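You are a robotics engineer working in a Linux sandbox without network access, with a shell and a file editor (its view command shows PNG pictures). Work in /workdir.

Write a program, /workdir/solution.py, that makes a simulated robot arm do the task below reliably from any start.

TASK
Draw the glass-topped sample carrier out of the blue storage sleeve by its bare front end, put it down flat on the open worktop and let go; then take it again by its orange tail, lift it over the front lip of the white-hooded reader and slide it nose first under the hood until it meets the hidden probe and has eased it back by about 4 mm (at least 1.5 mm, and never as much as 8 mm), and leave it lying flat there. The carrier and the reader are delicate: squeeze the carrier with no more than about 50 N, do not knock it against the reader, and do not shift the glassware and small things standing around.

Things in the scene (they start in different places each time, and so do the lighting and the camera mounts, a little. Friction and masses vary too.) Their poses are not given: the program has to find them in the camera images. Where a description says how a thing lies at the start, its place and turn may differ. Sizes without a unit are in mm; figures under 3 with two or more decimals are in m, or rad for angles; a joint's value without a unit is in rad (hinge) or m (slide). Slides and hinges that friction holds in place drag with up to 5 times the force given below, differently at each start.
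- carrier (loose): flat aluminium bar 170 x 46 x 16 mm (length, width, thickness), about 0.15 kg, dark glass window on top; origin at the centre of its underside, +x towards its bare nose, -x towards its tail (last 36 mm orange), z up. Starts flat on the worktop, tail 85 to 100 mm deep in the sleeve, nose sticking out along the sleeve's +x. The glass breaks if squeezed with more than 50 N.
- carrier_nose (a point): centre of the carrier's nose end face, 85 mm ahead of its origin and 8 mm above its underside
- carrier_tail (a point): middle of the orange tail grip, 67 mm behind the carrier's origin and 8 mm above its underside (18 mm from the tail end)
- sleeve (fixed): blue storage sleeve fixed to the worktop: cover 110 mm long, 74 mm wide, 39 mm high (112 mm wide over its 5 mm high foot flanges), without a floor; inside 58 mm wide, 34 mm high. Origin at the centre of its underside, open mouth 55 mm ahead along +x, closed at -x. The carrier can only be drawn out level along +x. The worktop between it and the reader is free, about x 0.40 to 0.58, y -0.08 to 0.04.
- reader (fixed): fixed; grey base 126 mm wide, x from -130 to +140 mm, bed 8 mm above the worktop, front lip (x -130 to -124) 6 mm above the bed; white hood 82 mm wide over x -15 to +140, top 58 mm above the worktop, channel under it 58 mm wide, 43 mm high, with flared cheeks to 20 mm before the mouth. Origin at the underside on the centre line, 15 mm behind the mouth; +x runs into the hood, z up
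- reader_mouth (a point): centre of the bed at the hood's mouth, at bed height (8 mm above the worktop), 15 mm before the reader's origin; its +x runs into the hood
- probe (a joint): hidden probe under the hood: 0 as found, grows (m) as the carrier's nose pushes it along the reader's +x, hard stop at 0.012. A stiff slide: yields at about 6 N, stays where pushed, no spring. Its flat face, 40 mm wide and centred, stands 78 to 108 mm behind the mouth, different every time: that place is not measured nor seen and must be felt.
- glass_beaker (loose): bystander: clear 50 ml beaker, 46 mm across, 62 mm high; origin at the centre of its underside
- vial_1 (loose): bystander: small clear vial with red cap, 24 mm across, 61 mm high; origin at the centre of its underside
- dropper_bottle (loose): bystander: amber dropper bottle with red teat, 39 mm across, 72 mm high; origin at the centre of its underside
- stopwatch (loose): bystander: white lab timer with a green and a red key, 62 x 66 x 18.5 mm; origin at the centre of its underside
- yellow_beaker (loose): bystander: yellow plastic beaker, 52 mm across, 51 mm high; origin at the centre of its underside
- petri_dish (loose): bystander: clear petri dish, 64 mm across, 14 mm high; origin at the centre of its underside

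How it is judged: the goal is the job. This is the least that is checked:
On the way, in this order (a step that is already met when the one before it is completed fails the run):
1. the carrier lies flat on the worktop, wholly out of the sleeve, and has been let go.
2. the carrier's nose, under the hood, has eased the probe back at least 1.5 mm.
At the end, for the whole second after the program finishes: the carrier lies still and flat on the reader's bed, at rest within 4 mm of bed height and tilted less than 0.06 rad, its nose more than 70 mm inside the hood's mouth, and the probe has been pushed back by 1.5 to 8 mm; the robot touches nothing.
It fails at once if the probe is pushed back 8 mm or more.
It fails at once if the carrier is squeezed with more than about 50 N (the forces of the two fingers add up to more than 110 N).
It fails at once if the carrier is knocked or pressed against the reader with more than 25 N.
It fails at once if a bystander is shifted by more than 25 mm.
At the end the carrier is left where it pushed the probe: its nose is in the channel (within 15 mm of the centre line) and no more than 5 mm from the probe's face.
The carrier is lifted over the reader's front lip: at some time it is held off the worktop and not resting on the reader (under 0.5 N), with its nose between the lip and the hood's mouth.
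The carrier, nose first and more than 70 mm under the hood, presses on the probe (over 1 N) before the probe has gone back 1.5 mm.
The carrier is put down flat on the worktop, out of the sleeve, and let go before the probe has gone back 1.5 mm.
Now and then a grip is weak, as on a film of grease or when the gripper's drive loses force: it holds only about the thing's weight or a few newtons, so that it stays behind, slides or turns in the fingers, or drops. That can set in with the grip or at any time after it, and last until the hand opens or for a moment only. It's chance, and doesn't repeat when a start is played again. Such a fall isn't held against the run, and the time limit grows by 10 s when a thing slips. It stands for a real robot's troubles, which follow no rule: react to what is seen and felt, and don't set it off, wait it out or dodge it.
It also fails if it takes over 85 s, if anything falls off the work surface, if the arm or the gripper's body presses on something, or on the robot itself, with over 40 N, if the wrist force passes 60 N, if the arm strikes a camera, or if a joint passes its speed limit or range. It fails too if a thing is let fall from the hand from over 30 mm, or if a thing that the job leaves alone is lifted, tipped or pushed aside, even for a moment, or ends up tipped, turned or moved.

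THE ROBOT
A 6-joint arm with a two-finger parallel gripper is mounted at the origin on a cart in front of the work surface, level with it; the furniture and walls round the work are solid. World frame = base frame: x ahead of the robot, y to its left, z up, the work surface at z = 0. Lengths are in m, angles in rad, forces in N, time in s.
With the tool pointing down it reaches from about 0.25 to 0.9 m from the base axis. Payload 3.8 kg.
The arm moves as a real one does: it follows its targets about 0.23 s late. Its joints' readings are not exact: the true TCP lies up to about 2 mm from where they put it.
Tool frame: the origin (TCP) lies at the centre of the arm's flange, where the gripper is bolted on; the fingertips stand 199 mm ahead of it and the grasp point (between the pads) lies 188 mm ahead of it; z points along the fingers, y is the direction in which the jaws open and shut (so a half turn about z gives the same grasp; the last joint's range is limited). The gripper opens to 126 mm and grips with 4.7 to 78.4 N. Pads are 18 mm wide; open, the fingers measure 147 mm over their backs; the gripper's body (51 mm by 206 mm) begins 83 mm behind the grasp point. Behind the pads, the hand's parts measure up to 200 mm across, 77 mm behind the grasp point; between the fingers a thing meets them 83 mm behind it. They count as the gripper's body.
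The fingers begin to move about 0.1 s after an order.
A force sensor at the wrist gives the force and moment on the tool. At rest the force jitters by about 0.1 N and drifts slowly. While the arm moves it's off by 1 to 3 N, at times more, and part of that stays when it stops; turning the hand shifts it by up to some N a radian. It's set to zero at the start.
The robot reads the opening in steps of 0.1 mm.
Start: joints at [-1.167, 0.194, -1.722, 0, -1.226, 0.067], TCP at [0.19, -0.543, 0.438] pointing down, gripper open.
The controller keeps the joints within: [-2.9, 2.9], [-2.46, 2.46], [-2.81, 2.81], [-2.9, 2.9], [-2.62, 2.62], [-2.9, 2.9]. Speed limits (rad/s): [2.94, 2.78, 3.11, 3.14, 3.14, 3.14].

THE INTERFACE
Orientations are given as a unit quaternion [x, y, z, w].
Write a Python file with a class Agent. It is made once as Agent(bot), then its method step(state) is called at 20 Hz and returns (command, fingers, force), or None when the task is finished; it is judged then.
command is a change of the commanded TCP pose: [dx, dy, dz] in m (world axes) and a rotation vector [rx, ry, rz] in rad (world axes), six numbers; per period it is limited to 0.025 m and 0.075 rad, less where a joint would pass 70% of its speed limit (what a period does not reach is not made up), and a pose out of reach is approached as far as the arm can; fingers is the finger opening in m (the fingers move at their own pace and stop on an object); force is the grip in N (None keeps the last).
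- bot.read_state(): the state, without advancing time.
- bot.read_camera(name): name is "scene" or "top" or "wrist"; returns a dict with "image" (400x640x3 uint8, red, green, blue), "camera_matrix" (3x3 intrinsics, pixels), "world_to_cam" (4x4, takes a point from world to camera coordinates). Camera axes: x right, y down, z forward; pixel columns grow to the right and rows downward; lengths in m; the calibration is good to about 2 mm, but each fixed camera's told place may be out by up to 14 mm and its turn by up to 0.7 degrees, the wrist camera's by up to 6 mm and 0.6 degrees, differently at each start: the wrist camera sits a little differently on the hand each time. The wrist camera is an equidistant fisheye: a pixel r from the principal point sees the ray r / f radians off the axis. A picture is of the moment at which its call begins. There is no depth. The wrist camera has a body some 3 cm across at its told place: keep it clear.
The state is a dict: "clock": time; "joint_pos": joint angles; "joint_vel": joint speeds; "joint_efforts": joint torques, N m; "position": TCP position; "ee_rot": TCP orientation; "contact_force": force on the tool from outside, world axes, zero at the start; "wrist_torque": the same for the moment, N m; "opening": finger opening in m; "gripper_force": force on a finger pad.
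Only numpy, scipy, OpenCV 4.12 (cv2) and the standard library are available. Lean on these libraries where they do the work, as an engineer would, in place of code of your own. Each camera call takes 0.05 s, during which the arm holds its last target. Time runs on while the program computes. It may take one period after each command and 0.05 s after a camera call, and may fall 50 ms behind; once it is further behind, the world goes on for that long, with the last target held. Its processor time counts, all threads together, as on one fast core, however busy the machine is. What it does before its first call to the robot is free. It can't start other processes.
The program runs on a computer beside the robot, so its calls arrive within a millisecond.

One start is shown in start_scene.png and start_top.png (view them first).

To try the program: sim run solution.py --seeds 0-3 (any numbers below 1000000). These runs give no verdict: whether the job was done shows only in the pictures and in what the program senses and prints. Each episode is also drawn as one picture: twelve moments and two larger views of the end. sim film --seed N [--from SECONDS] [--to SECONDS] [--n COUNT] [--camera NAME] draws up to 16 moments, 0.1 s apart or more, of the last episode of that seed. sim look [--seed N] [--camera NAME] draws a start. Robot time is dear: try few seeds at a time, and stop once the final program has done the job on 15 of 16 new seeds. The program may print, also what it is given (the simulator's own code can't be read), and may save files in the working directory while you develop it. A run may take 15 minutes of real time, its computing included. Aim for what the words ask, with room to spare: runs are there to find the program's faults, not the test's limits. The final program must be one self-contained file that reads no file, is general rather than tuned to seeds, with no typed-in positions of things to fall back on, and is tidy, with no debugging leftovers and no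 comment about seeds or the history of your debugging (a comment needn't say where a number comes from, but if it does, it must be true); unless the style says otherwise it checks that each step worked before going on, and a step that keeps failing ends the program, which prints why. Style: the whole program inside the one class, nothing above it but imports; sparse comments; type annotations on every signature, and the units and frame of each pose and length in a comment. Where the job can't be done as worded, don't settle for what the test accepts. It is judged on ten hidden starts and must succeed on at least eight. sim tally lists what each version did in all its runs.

View /workdir/start_scene.png

View /workdir/start_top.png

```bash
cd /workdir; ls -la; sim --help; sim run --help; sim film --help; sim look --help; nproc; python3 -c "import numpy,scipy,cv2;print(numpy.__version__,scipy.__version__,cv2.__version__)"
```

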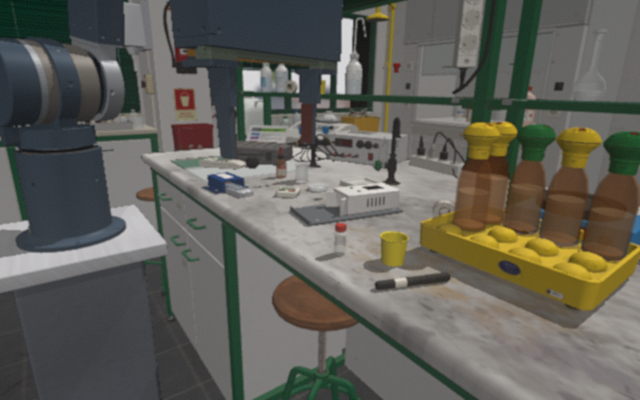

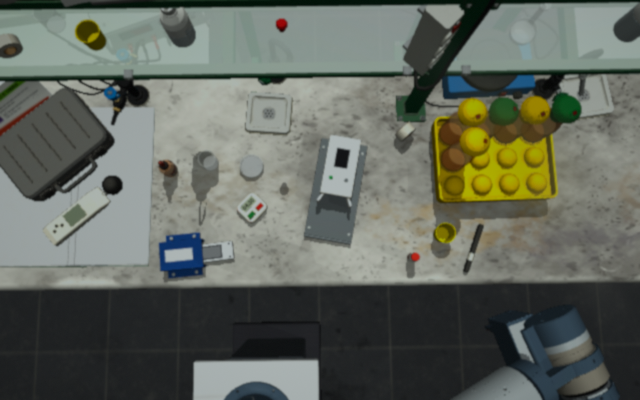

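```text
total 644
drwxr-xr-x  3 agent agent   4096 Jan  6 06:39 .
drwxr-xr-x 23 root  root    4096 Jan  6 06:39 ..
drwxr-xr-x  2 agent agent   4096 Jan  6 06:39 pics
-rw-r--r--  1 agent agent 354468 Jan  1  1970 start_scene.png
-rw-r--r--  1 agent agent 287941 Jan  1  1970 start_top.png
usage: sim [-h] {run,look,film,tally} ...

positional arguments:
  {run,look,film,tally}

options:
  -h, --help            show this help message and exit
usage: sim run [-h] [--seeds SEEDS] [--film] program

positional arguments:
  program

options:
  -h, --help     show this help message and exit
  --seeds SEEDS
  --film
usage: sim film [-h] [--seed SEED] [--from START] [--to STOP] [--n N]
                [--camera CAMERA]

options:
  -h, --help       show this help message and exit
  --seed SEED
  --from START
  --to STOP
  --n N
  --camera CAMERA
usage: sim look [-h] [--seed SEED] [--camera CAMERA]

options:
  -h, --help       show this help message and exit
  --seed SEED
  --camera CAMERA
4
2.3.5 1.16.1 4.12.0
```

```bash
cd /workdir; for s in 1 2 3 4 5 6; do sim look --seed $s --camera top; done; sim look --seed 1 --camera wrist; ls pics; sim tally
```

```text
picture: /workdir/pics/look_1.png
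picture: /workdir/pics/look_2.png
picture: /workdir/pics/look_3.png
picture: /workdir/pics/look_4.png
picture: /workdir/pics/look_5.png
picture: /workdir/pics/look_6.png
picture: /workdir/pics/look_7.png
look_1.png
look_2.png
look_3.png
look_4.png
look_5.png
look_6.png
look_7.png
no runs yet
```

```bash
cd /workdir; python3 -c "
import cv2,numpy as np
im=[cv2.imread(f'pics/look_{i}.png') for i in range(1,7)]
print(im[0].shape)
cv2.imwrite('m.png',np.vstack([np.hstack(im[i:i+2]) for i in (0,2,4)]))"
```

View /workdir/m.png

View /workdir/pics/look_7.png

```text
(400, 640, 3)
```

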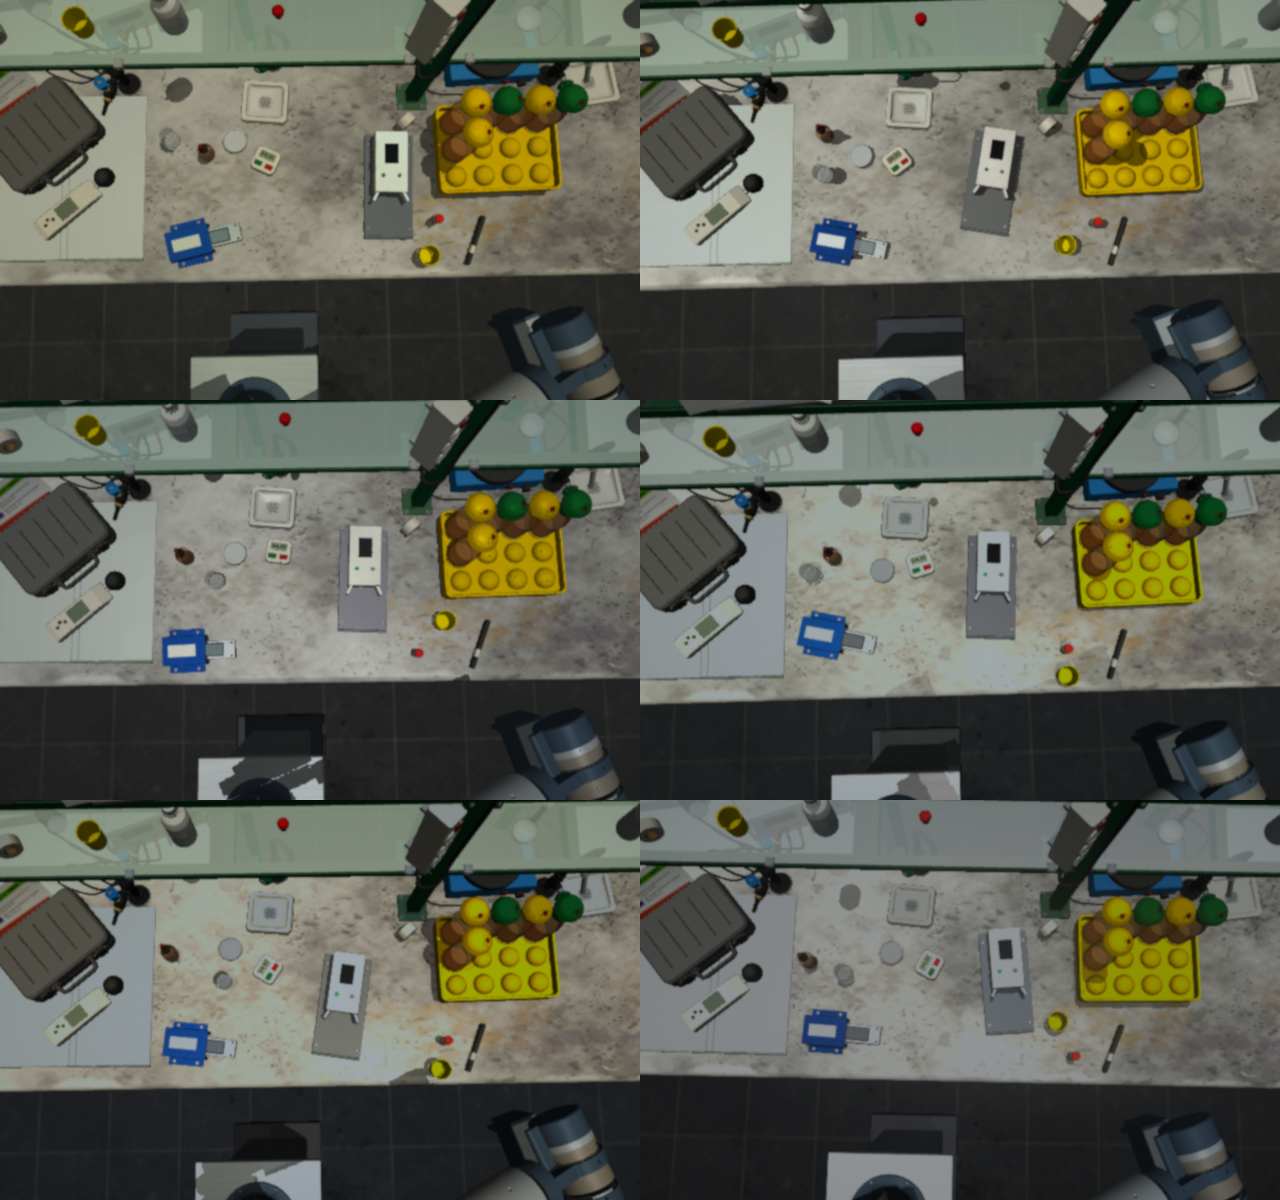

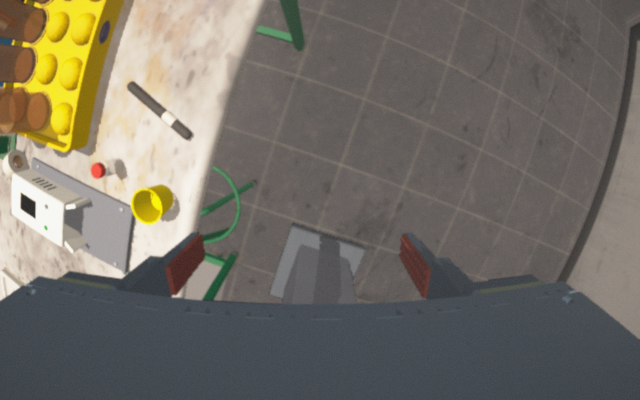

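```bash
cd /workdir; mkdir -p d; cat > p0.py <<'E'
import numpy as np, pickle
class Agent:
    def __init__(s,bot):
        s.bot=bot
    def step(s,st):
        np.set_printoptions(precision=4,suppress=True)
        print(st)
        o={}
        for n in ('scene','top','wrist'):
            c=s.bot.read_camera(n); o[n]=c
            print(n,c['camera_matrix'],c['world_to_cam'],np.linalg.inv(c['world_to_cam']),c.keys(),sep='\n')
        pickle.dump((st,o),open('d/p0.pkl','wb'))
        return None
E
sim run p0.py --seeds 0; ls d pics
```

```text
seed 0: ran (1.45 s)
  peaks (forces smoothed over 0.04 s; joint_speed as a share of its limit): {'wrist_N': 0.06, 'joint_speed': 0.0}
  printed:
    {'clock': 0.0, 'joint_pos': array([-1.1668,  0.1942, -1.7233,  0.0001, -1.2257,  0.0672]), 'joint_vel': array([ 0.0009, -0.0003,  0.0096, -0.0011, -0.0021, -0.0001]), 'joint_efforts': array([  0.0267, -50.9962,  34.3829,  -0.9066,  -0.015 ,   0.0127]), 'position': array([ 0.1899, -0.5425,  0.4369]), 'ee_rot': array([ 0.8156, -0.5786, -0.0007, -0.0005]), 'contact_force': array([0., 0., 0.]), 'wrist_torque': array([-0.0001, -0.0007,  0.0004]), 'gripper_force': 0.0, 'opening': 0.126192}
    scene
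    [[374.2205   0.     321.3466]
     [  0.     374.2205 197.4114]
     [  0.       0.       1.    ]]
    [[ 0.8024 -0.5956 -0.0369 -0.5315]
     [-0.1804 -0.1831 -0.9664  0.1145]
     [ 0.5689  0.7821 -0.2544  0.7996]
     [ 0.      0.      0.      1.    ]]
    [[ 0.8024 -0.1804  0.5689 -0.0077]
     [-0.5956 -0.1831  0.7821 -0.9209]
     [-0.0369 -0.9664 -0.2544  0.2944]
     [ 0.      0.      0.      1.    ]]
    dict_keys(['image', 'camera_matrix', 'world_to_cam'])
    top
    [[519.9426   0.     310.2486]
     [  0.     519.9426 198.9624]
     [  0.       0.       1.    ]]
    [[-0.003  -1.      0.0013 -0.1239]
     [-0.9921  0.0029 -0.1256  0.5729]
     [ 0.1255 -0.0017 -0.9921  1.2856]
     [ 0.      0.      0.      1.    ]]
    [[-0.003  -0.9921  0.1255  0.4066]
     [-1.      0.0029 -0.0017 -0.1233]
     [ 0.0013 -0.1256 -0.9921  1.3475]
     [ 0.      0.      0.      1.    ]]
    dict_keys(['image', 'camera_matrix', 'world_to_cam'])
    wrist
    [[309.7069   0.     317.7273]
     [  0.     309.7069 198.957 ]
     [  0.       0.       1.    ]]
    [[-0.9437 -0.3308 -0.0012 -0.0077]
     [-0.3207  0.9139  0.2491  0.5246]
     [-0.0813  0.2354 -0.9685  0.5668]
     [ 0.      0.      0.      1.    ]]
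    [[-0.9437 -0.3207 -0.0813  0.2071]
     [-0.3308  0.9139  0.2354 -0.6154]
     [-0.0012  0.2491 -0.9685  0.4183]
     [ 0.      0.      0.      1.    ]]
    dict_keys(['image', 'camera_matrix', 'world_to_cam'])
1 run
d:
p0.pkl

pics:
look_1.png
look_2.png
look_3.png
look_4.png
look_5.png
look_6.png
look_7.png
```

```bash
cd /workdir; cat > p1.py <<'E'
import numpy as np, pickle, time
from scipy.spatial.transform import Rotation as R
class Agent:
    def __init__(s,bot):
        s.bot=bot; s.g=s.run(); s.log=[]; s.pics=[]; s.f=0.126
    def step(s,st):
        s.st=st; s.log.append(st)
        return next(s.g,None)
    def move(s,p,yaw,v=0.3):
        r=R.from_euler('z',yaw)*R.from_euler('x',np.pi)
        d=np.array(p)-s.p; w=(r*s.r.inv()).as_rotvec()
        n=int(max(np.linalg.norm(d)/v,np.linalg.norm(w)/1.2,0.3)*1.5*20)
        u=np.linspace(0,1,n+1); u=3*u**2-2*u**3
        for k in np.diff(u): yield np.r_[d*k,w*k],s.f,30
        s.p=np.array(p); s.r=r
        for k in range(12): yield np.zeros(6),s.f,30
        print(round(s.st['clock'],2),(s.st['position']-s.p).round(4),(R.from_quat(s.st['ee_rot'])*r.inv()).as_rotvec().round(4),s.st['contact_force'].round(2),s.st['wrist_torque'].round(3))
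        s.pics.append((s.bot.read_state(),s.bot.read_camera('wrist')))
    def run(s):
        s.p=s.st['position'].copy(); s.r=R.from_quat(s.st['ee_rot'])
        top=s.bot.read_camera('top'); sc=s.bot.read_camera('scene')
        yield from s.move([0.45,-0.18,0.33],0)
        yield from s.move([0.52,-0.18,0.29],0)
        s.f=0.07
        yield from s.move([0.50,-0.18,0.29],np.pi/2)
        yield from s.move([0.45,0.1,0.33],np.pi/2)
        yield from s.move([0.45,0.1,0.26],np.pi/2)
        s.f=0.046
        yield from s.move([0.42,0.14,0.30],0)
        pickle.dump((top,sc,s.pics,s.log),open(f'd/p1_{int(top["image"].sum())}.pkl','wb'))
E
sim run p1.py --seeds 0-1; ls d; python3 -c "
import cv2,numpy as np,pickle,glob
for j,f in enumerate(sorted(glob.glob('d/p1_*'))):
  t,s,p,l=pickle.load(open(f,'rb'))
  im=[c['image'] for _,c in p]+[t['image'],s['image']]
  cv2.imwrite(f'm{j}.png',np.vstack([np.hstack(im[i:i+2]) for i in (0,2,4,6)])[...,::-1])"
```

View /workdir/m0.png

View /workdir/m1.png

```text
seed 0: ran (13.75 s)
  peaks (forces smoothed over 0.04 s; joint_speed as a share of its limit): {'wrist_N': 1.68, 'joint_speed': 0.4}
  printed:
    2.95 [-0.0003 -0.0006  0.001 ] [-0.0004 -0.0015 -0.0006] [-2.93 -1.32 -0.15] [-0.049  0.106  0.031]
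    4.05 [-0.0003 -0.0003  0.002 ] [-0.0008 -0.0032  0.0004] [-3.11 -1.2  -0.16] [-0.038  0.114  0.018]
    6.65 [ 0.0004 -0.0001  0.0009] [ 0.0014 -0.0001  0.    ] [-1.87 -5.02 -0.13] [-0.167  0.058  0.051]
    8.7 [-0.0006 -0.001   0.0004] [ 0.0014  0.0004 -0.001 ] [-1.9  -5.24 -0.04] [-0.178  0.056  0.053]
    9.8 [0.0004 0.     0.002 ] [ 0.0029 -0.0015 -0.001 ] [-1.92 -5.13 -0.05] [-0.177  0.064  0.06 ]
    12.4 [ 0.0001 -0.0001  0.0005] [ 0.0012 -0.0016 -0.0006] [-3.14 -1.13 -0.11] [-0.049  0.103  0.02 ]
seed 1: ran (13.75 s)
  peaks (forces smoothed over 0.04 s; joint_speed as a share of its limit): {'wrist_N': 1.7, 'joint_speed': 0.4}
  printed:
    2.95 [-0.0003 -0.0006  0.001 ] [-0.0004 -0.0015 -0.0005] [ 0.48  2.11 -0.15] [0.017 0.001 0.037]
    4.05 [-0.0003 -0.0003  0.0021] [-0.0008 -0.0033  0.0004] [ 0.48  2.29 -0.05] [0.016 0.005 0.045]
    6.65 [ 0.0004 -0.0001  0.0009] [ 0.0014 -0.0001  0.    ] [-1.48  3.35 -0.08] [0.01  0.012 0.036]
    8.7 [-0.0006 -0.0011  0.0004] [ 0.0014  0.0004 -0.001 ] [-1.69  3.22 -0.09] [ 0.013 -0.     0.043]
    9.8 [0.0004 0.     0.002 ] [ 0.003  -0.0015 -0.0011] [-1.78  3.2   0.39] [0.023 0.017 0.04 ]
    12.4 [ 0.0001 -0.0001  0.0006] [ 0.0011 -0.0017 -0.0005] [0.71 1.94 0.07] [ 0.002 -0.006  0.032]
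seed 0 drawn, picture: /workdir/pics/film_3_0.png
seed 1 drawn, picture: /workdir/pics/film_3_1.png
2 run
p0.pkl
p1_70779029.pkl
p1_71671575.pkl
```

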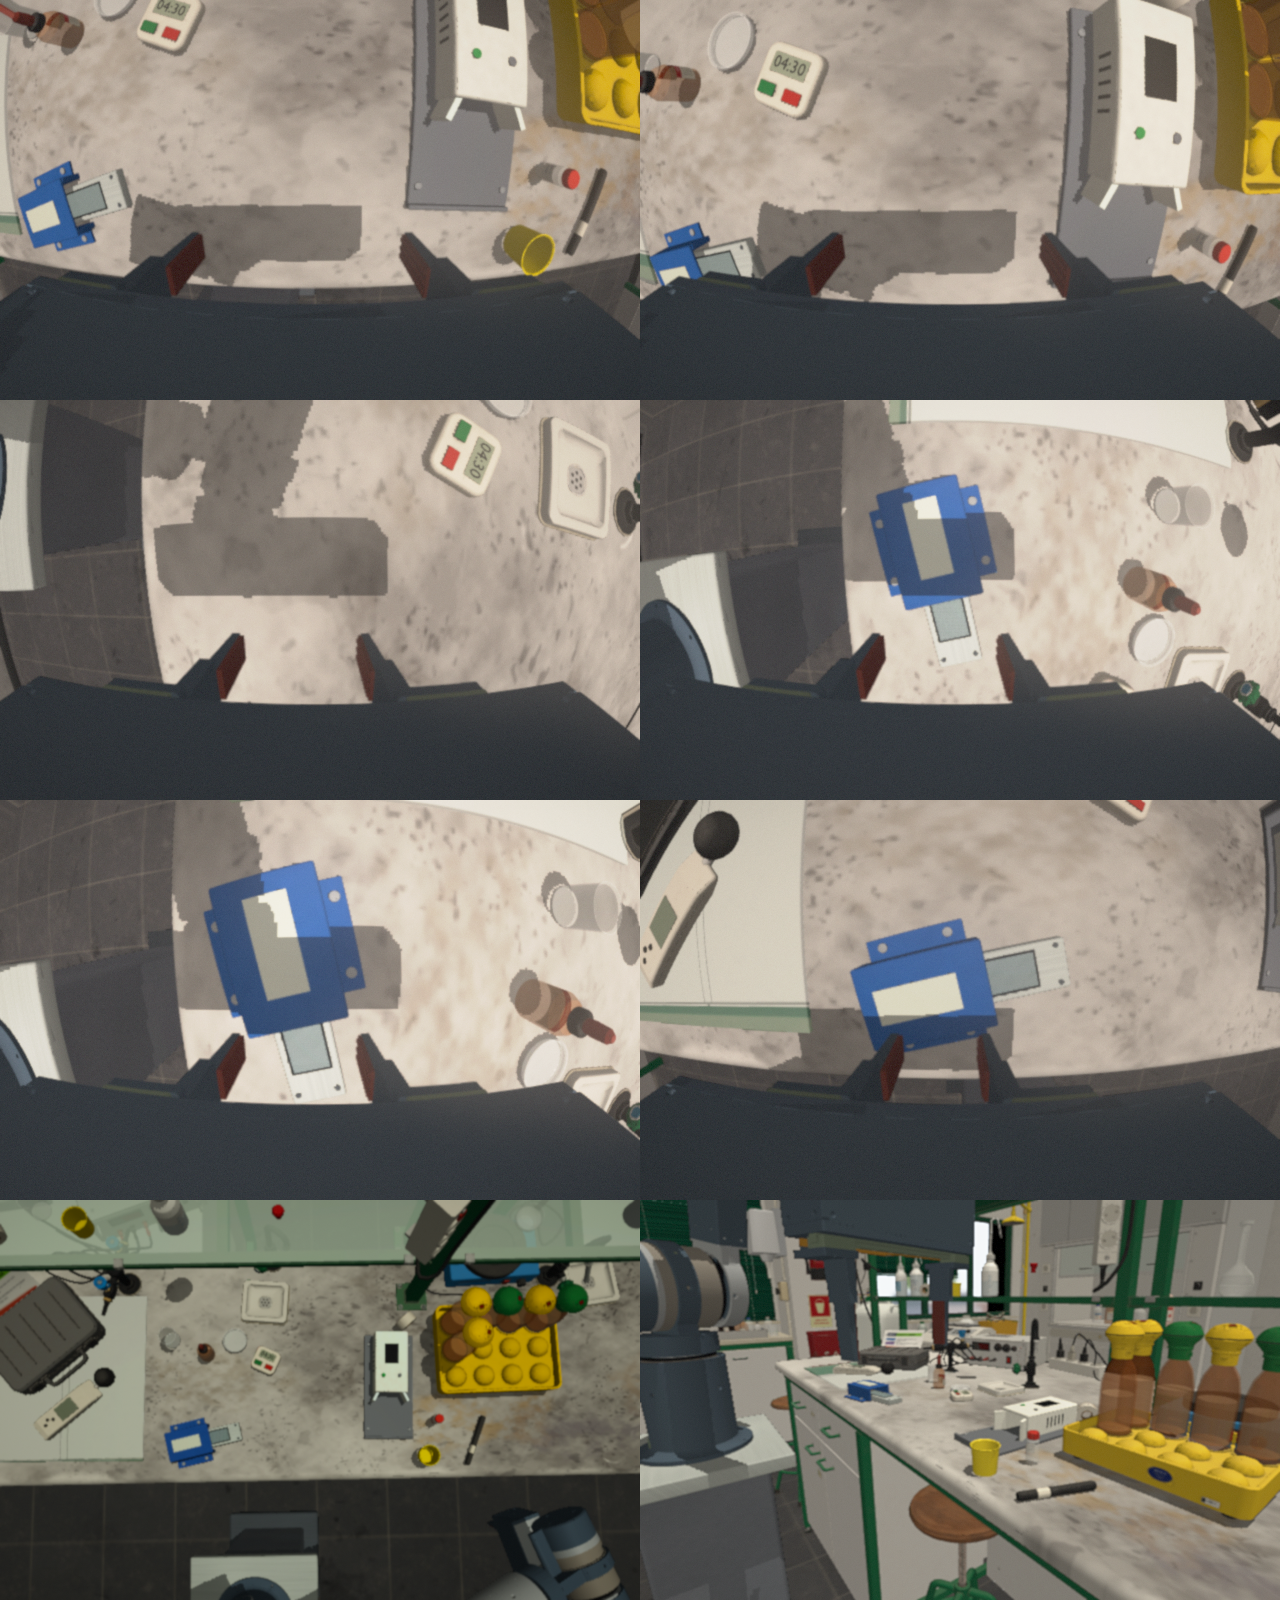

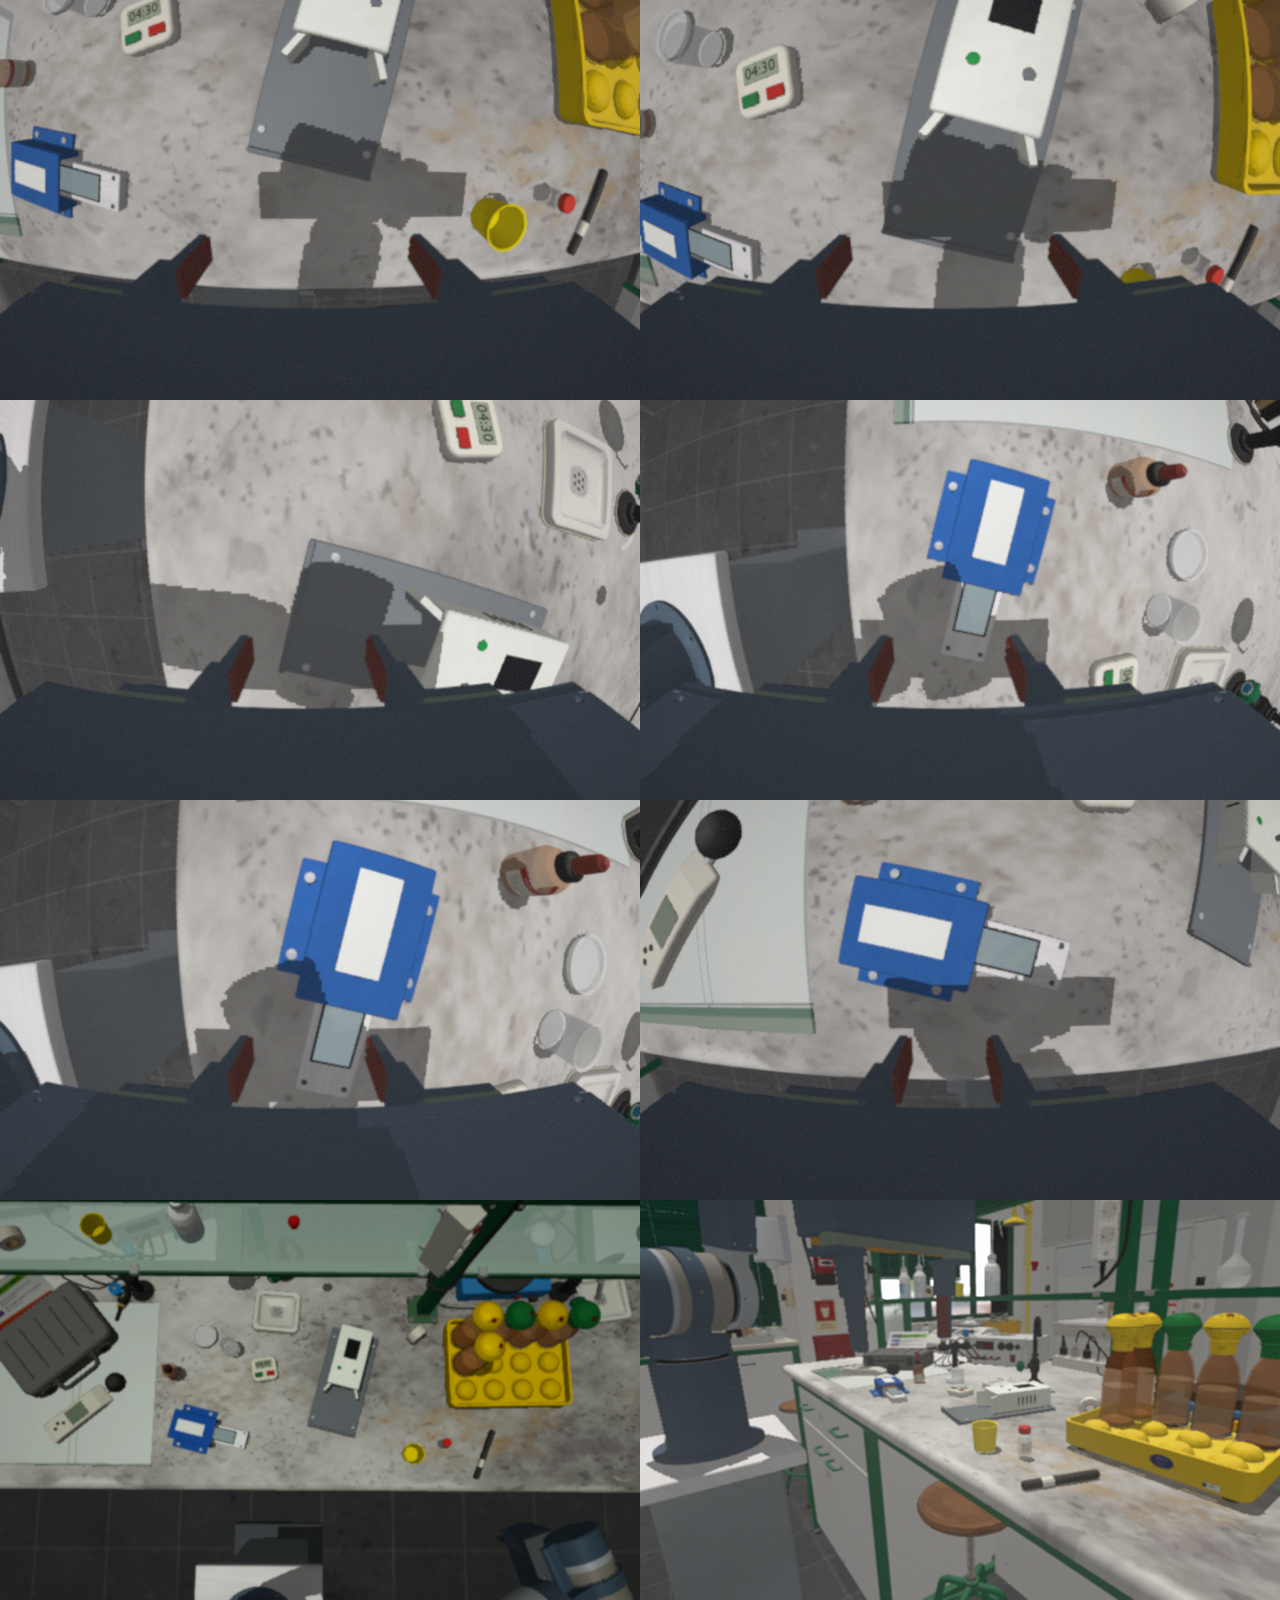

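```bash
cd /workdir; cat > lib.py <<'E'
import numpy as np, cv2, pickle, glob
from scipy.spatial.transform import Rotation as R
np.set_printoptions(precision=4,suppress=True,linewidth=160)
def proj(c,P,fish=True,W=None):
    W=c['world_to_cam'] if W is None else W
    q=P@W[:3,:3].T+W[:3,3]; K=c['camera_matrix']
    if fish:
        r=np.hypot(q[...,0],q[...,1])+1e-12; s=np.arctan2(r,q[...,2])/r
    else: s=1/q[...,2]
    return q[...,:2]*s[...,None]*K[0,0]+K[:2,2]
def ortho(c,x,y,yaw,z,hx,hy,res,fish=True,W=None):
    u,v=np.meshgrid(np.arange(-hx,hx,res),np.arange(hy,-hy,-res))
    P=np.stack([x+u*np.cos(yaw)-v*np.sin(yaw),y+u*np.sin(yaw)+v*np.cos(yaw),0*u+z],-1)
    m=proj(c,P,fish,W).astype('f4')
    return cv2.remap(c['image'],m[...,0],m[...,1],cv2.INTER_CUBIC)
E
python3 -c "
from lib import *
fs=sorted(glob.glob('d/p1_*'))
t,s,p,l=pickle.load(open(fs[1],'rb'))
for st in l[40:85]: print(round(st['clock'],2),st['position'],st['contact_force'])
for st,c in p:
  T=np.eye(4);T[:3,:3]=R.from_quat(st['ee_rot']).as_matrix();T[:3,3]=st['position']
  X=np.linalg.inv(c['world_to_cam']@T);print(X[:3,3],R.from_matrix(X[:3,:3]).as_rotvec(),c['camera_matrix'].ravel()[[0,2,4,5]])
t0,s,p0,l=pickle.load(open(fs[0],'rb'))
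for st,c in p0[:1]:
  T=np.eye(4);T[:3,:3]=R.from_quat(st['ee_rot']).as_matrix();T[:3,3]=st['position']
  X=np.linalg.inv(c['world_to_cam']@T);print(X[:3,3],R.from_matrix(X[:3,:3]).as_rotvec(),c['camera_matrix'].ravel()[[0,2,4,5]])
a=[cv2.resize(x,None,fx=3,fy=3,interpolation=cv2.INTER_CUBIC) for x in (p[4][1]['image'][30:310,240:460],p0[4][1]['image'][30:310,190:410])]
b=[cv2.resize(x,None,fx=3,fy=3,interpolation=cv2.INTER_CUBIC) for x in (p[1][1]['image'][0:280,230:450],p0[0][1]['image'][0:280,360:580])]
cv2.imwrite('m.png',np.vstack([np.hstack(a),np.hstack(b)])[...,::-1])
"
```

View /workdir/m.png

```text
2.1 [ 0.4188 -0.2225  0.3482] [-2.6804 -0.7455  0.2774]
2.15 [ 0.4239 -0.2146  0.3456] [-2.9277 -0.3628 -0.508 ]
2.2 [ 0.4284 -0.2074  0.343 ] [-3.262  -1.0007 -0.067 ]
2.25 [ 0.4323 -0.2009  0.3405] [-2.4008 -0.8429  0.3149]
2.3 [ 0.4356 -0.1952  0.3381] [-2.6615 -0.2409  0.3546]
2.35 [ 0.4385 -0.1904  0.3357] [-2.8754 -0.7383 -0.6143]
2.4 [ 0.4413 -0.1868  0.3338] [-2.9236 -0.7304 -0.7676]
2.45 [ 0.4439 -0.1842  0.3326] [-2.8323 -0.4946 -0.4675]
2.5 [ 0.4461 -0.1826  0.3319] [-2.8347 -1.0621 -0.4402]
2.55 [ 0.4475 -0.1816  0.3316] [-2.7465 -1.138  -0.1944]
2.6 [ 0.4484 -0.1811  0.3313] [-2.8207 -1.3115 -0.1771]
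2.65 [ 0.4489 -0.1809  0.3312] [-2.6802 -1.2831 -0.2394]
2.7 [ 0.4492 -0.1808  0.3311] [-2.9143 -1.1913 -0.2939]
2.75 [ 0.4493 -0.1808  0.331 ] [-3.0384 -1.2816 -0.2732]
2.8 [ 0.4494 -0.1807  0.331 ] [-2.8817 -1.3519 -0.2524]
2.85 [ 0.4495 -0.1807  0.331 ] [-3.052  -1.464  -0.1526]
2.9 [ 0.4496 -0.1806  0.331 ] [-2.8763 -1.4288 -0.0893]
2.95 [ 0.4497 -0.1806  0.331 ] [-2.9305 -1.3195 -0.1486]
3.05 [ 0.4499 -0.1805  0.3309] [-2.8815 -1.3702 -0.1622]
3.1 [ 0.45   -0.1804  0.3309] [-2.9531 -1.1792 -0.096 ]
3.15 [ 0.4503 -0.1804  0.3307] [-3.3598 -1.3722 -0.115 ]
3.2 [ 0.4518 -0.1803  0.3301] [-4.0841 -1.5111  0.3022]
3.25 [ 0.4551 -0.1803  0.3285] [-4.1068 -1.4267  0.7266]
3.3 [ 0.4607 -0.1804  0.3258] [-3.9703 -1.5254  0.2896]
3.35 [ 0.4684 -0.1805  0.3218] [-3.9508 -2.0287  0.5581]
3.4 [ 0.4775 -0.1806  0.3168] [-3.7439 -1.6739  0.5331]
3.45 [ 0.4872 -0.1807  0.3112] [-3.1471 -1.3243  0.5793]
3.5 [ 0.4967 -0.1807  0.3055] [-1.9993 -1.0327 -0.7604]
3.55 [ 0.5048 -0.1807  0.3004] [-1.7923 -1.7809 -1.1082]
3.6 [ 0.5109 -0.1806  0.2962] [-2.2578 -1.282  -1.3144]
3.65 [ 0.5147 -0.1804  0.2934] [-2.3986 -1.3049 -0.9738]
3.7 [ 0.5168 -0.1803  0.2918] [-2.5745 -1.3408 -0.5292]
3.75 [ 0.5178 -0.1802  0.2912] [-2.8123 -1.1656 -0.5991]
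3.8 [ 0.5183 -0.1801  0.2912] [-2.9185 -1.3326 -0.1675]
3.85 [ 0.5186 -0.1801  0.2914] [-2.9112 -1.3465  0.0356]
3.9 [ 0.5189 -0.1802  0.2916] [-2.9624 -1.4645 -0.2509]
3.95 [ 0.5192 -0.1802  0.2919] [-3.0746 -1.1739 -0.1702]
4.0 [ 0.5195 -0.1803  0.2921] [-3.3052 -1.1082 -0.0854]
4.05 [ 0.5197 -0.1803  0.292 ] [-3.1057 -1.1992 -0.1567]
4.15 [ 0.5198 -0.1803  0.2914] [-3.0678 -1.1846 -0.0836]
4.2 [ 0.5199 -0.1803  0.2912] [-2.9706 -1.1962 -0.0284]
4.25 [ 0.5199 -0.1803  0.291 ] [-2.9243 -1.2237 -0.0484]
4.3 [ 0.5199 -0.1803  0.2909] [-2.891  -1.251  -0.0891]
4.35 [ 0.5199 -0.1803  0.2909] [-3.0346 -1.44   -0.3399]
4.4 [ 0.5199 -0.1803  0.2909] [-3.3244 -1.2059 -0.1603]
[0.0742 0.0079 0.019 ] [-0.1961 -0.1979  1.5612] [309.7069 317.7273 309.7069 198.957 ]
[0.0742 0.0079 0.019 ] [-0.1962 -0.1979  1.5612] [309.7069 317.7273 309.7069 198.957 ]
[0.0741 0.008  0.019 ] [-0.1962 -0.1979  1.5613] [309.7069 317.7273 309.7069 198.957 ]
[0.0742 0.0079 0.019 ] [-0.1961 -0.1979  1.5612] [309.7069 317.7273 309.7069 198.957 ]
[0.0742 0.0079 0.019 ] [-0.1961 -0.1979  1.5613] [309.7069 317.7273 309.7069 198.957 ]
[0.0742 0.0079 0.019 ] [-0.1961 -0.1979  1.5612] [309.7069 317.7273 309.7069 198.957 ]
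[0.0742 0.008  0.019 ] [-0.1961 -0.1979  1.5612] [309.7069 317.7273 309.7069 198.957 ]
```

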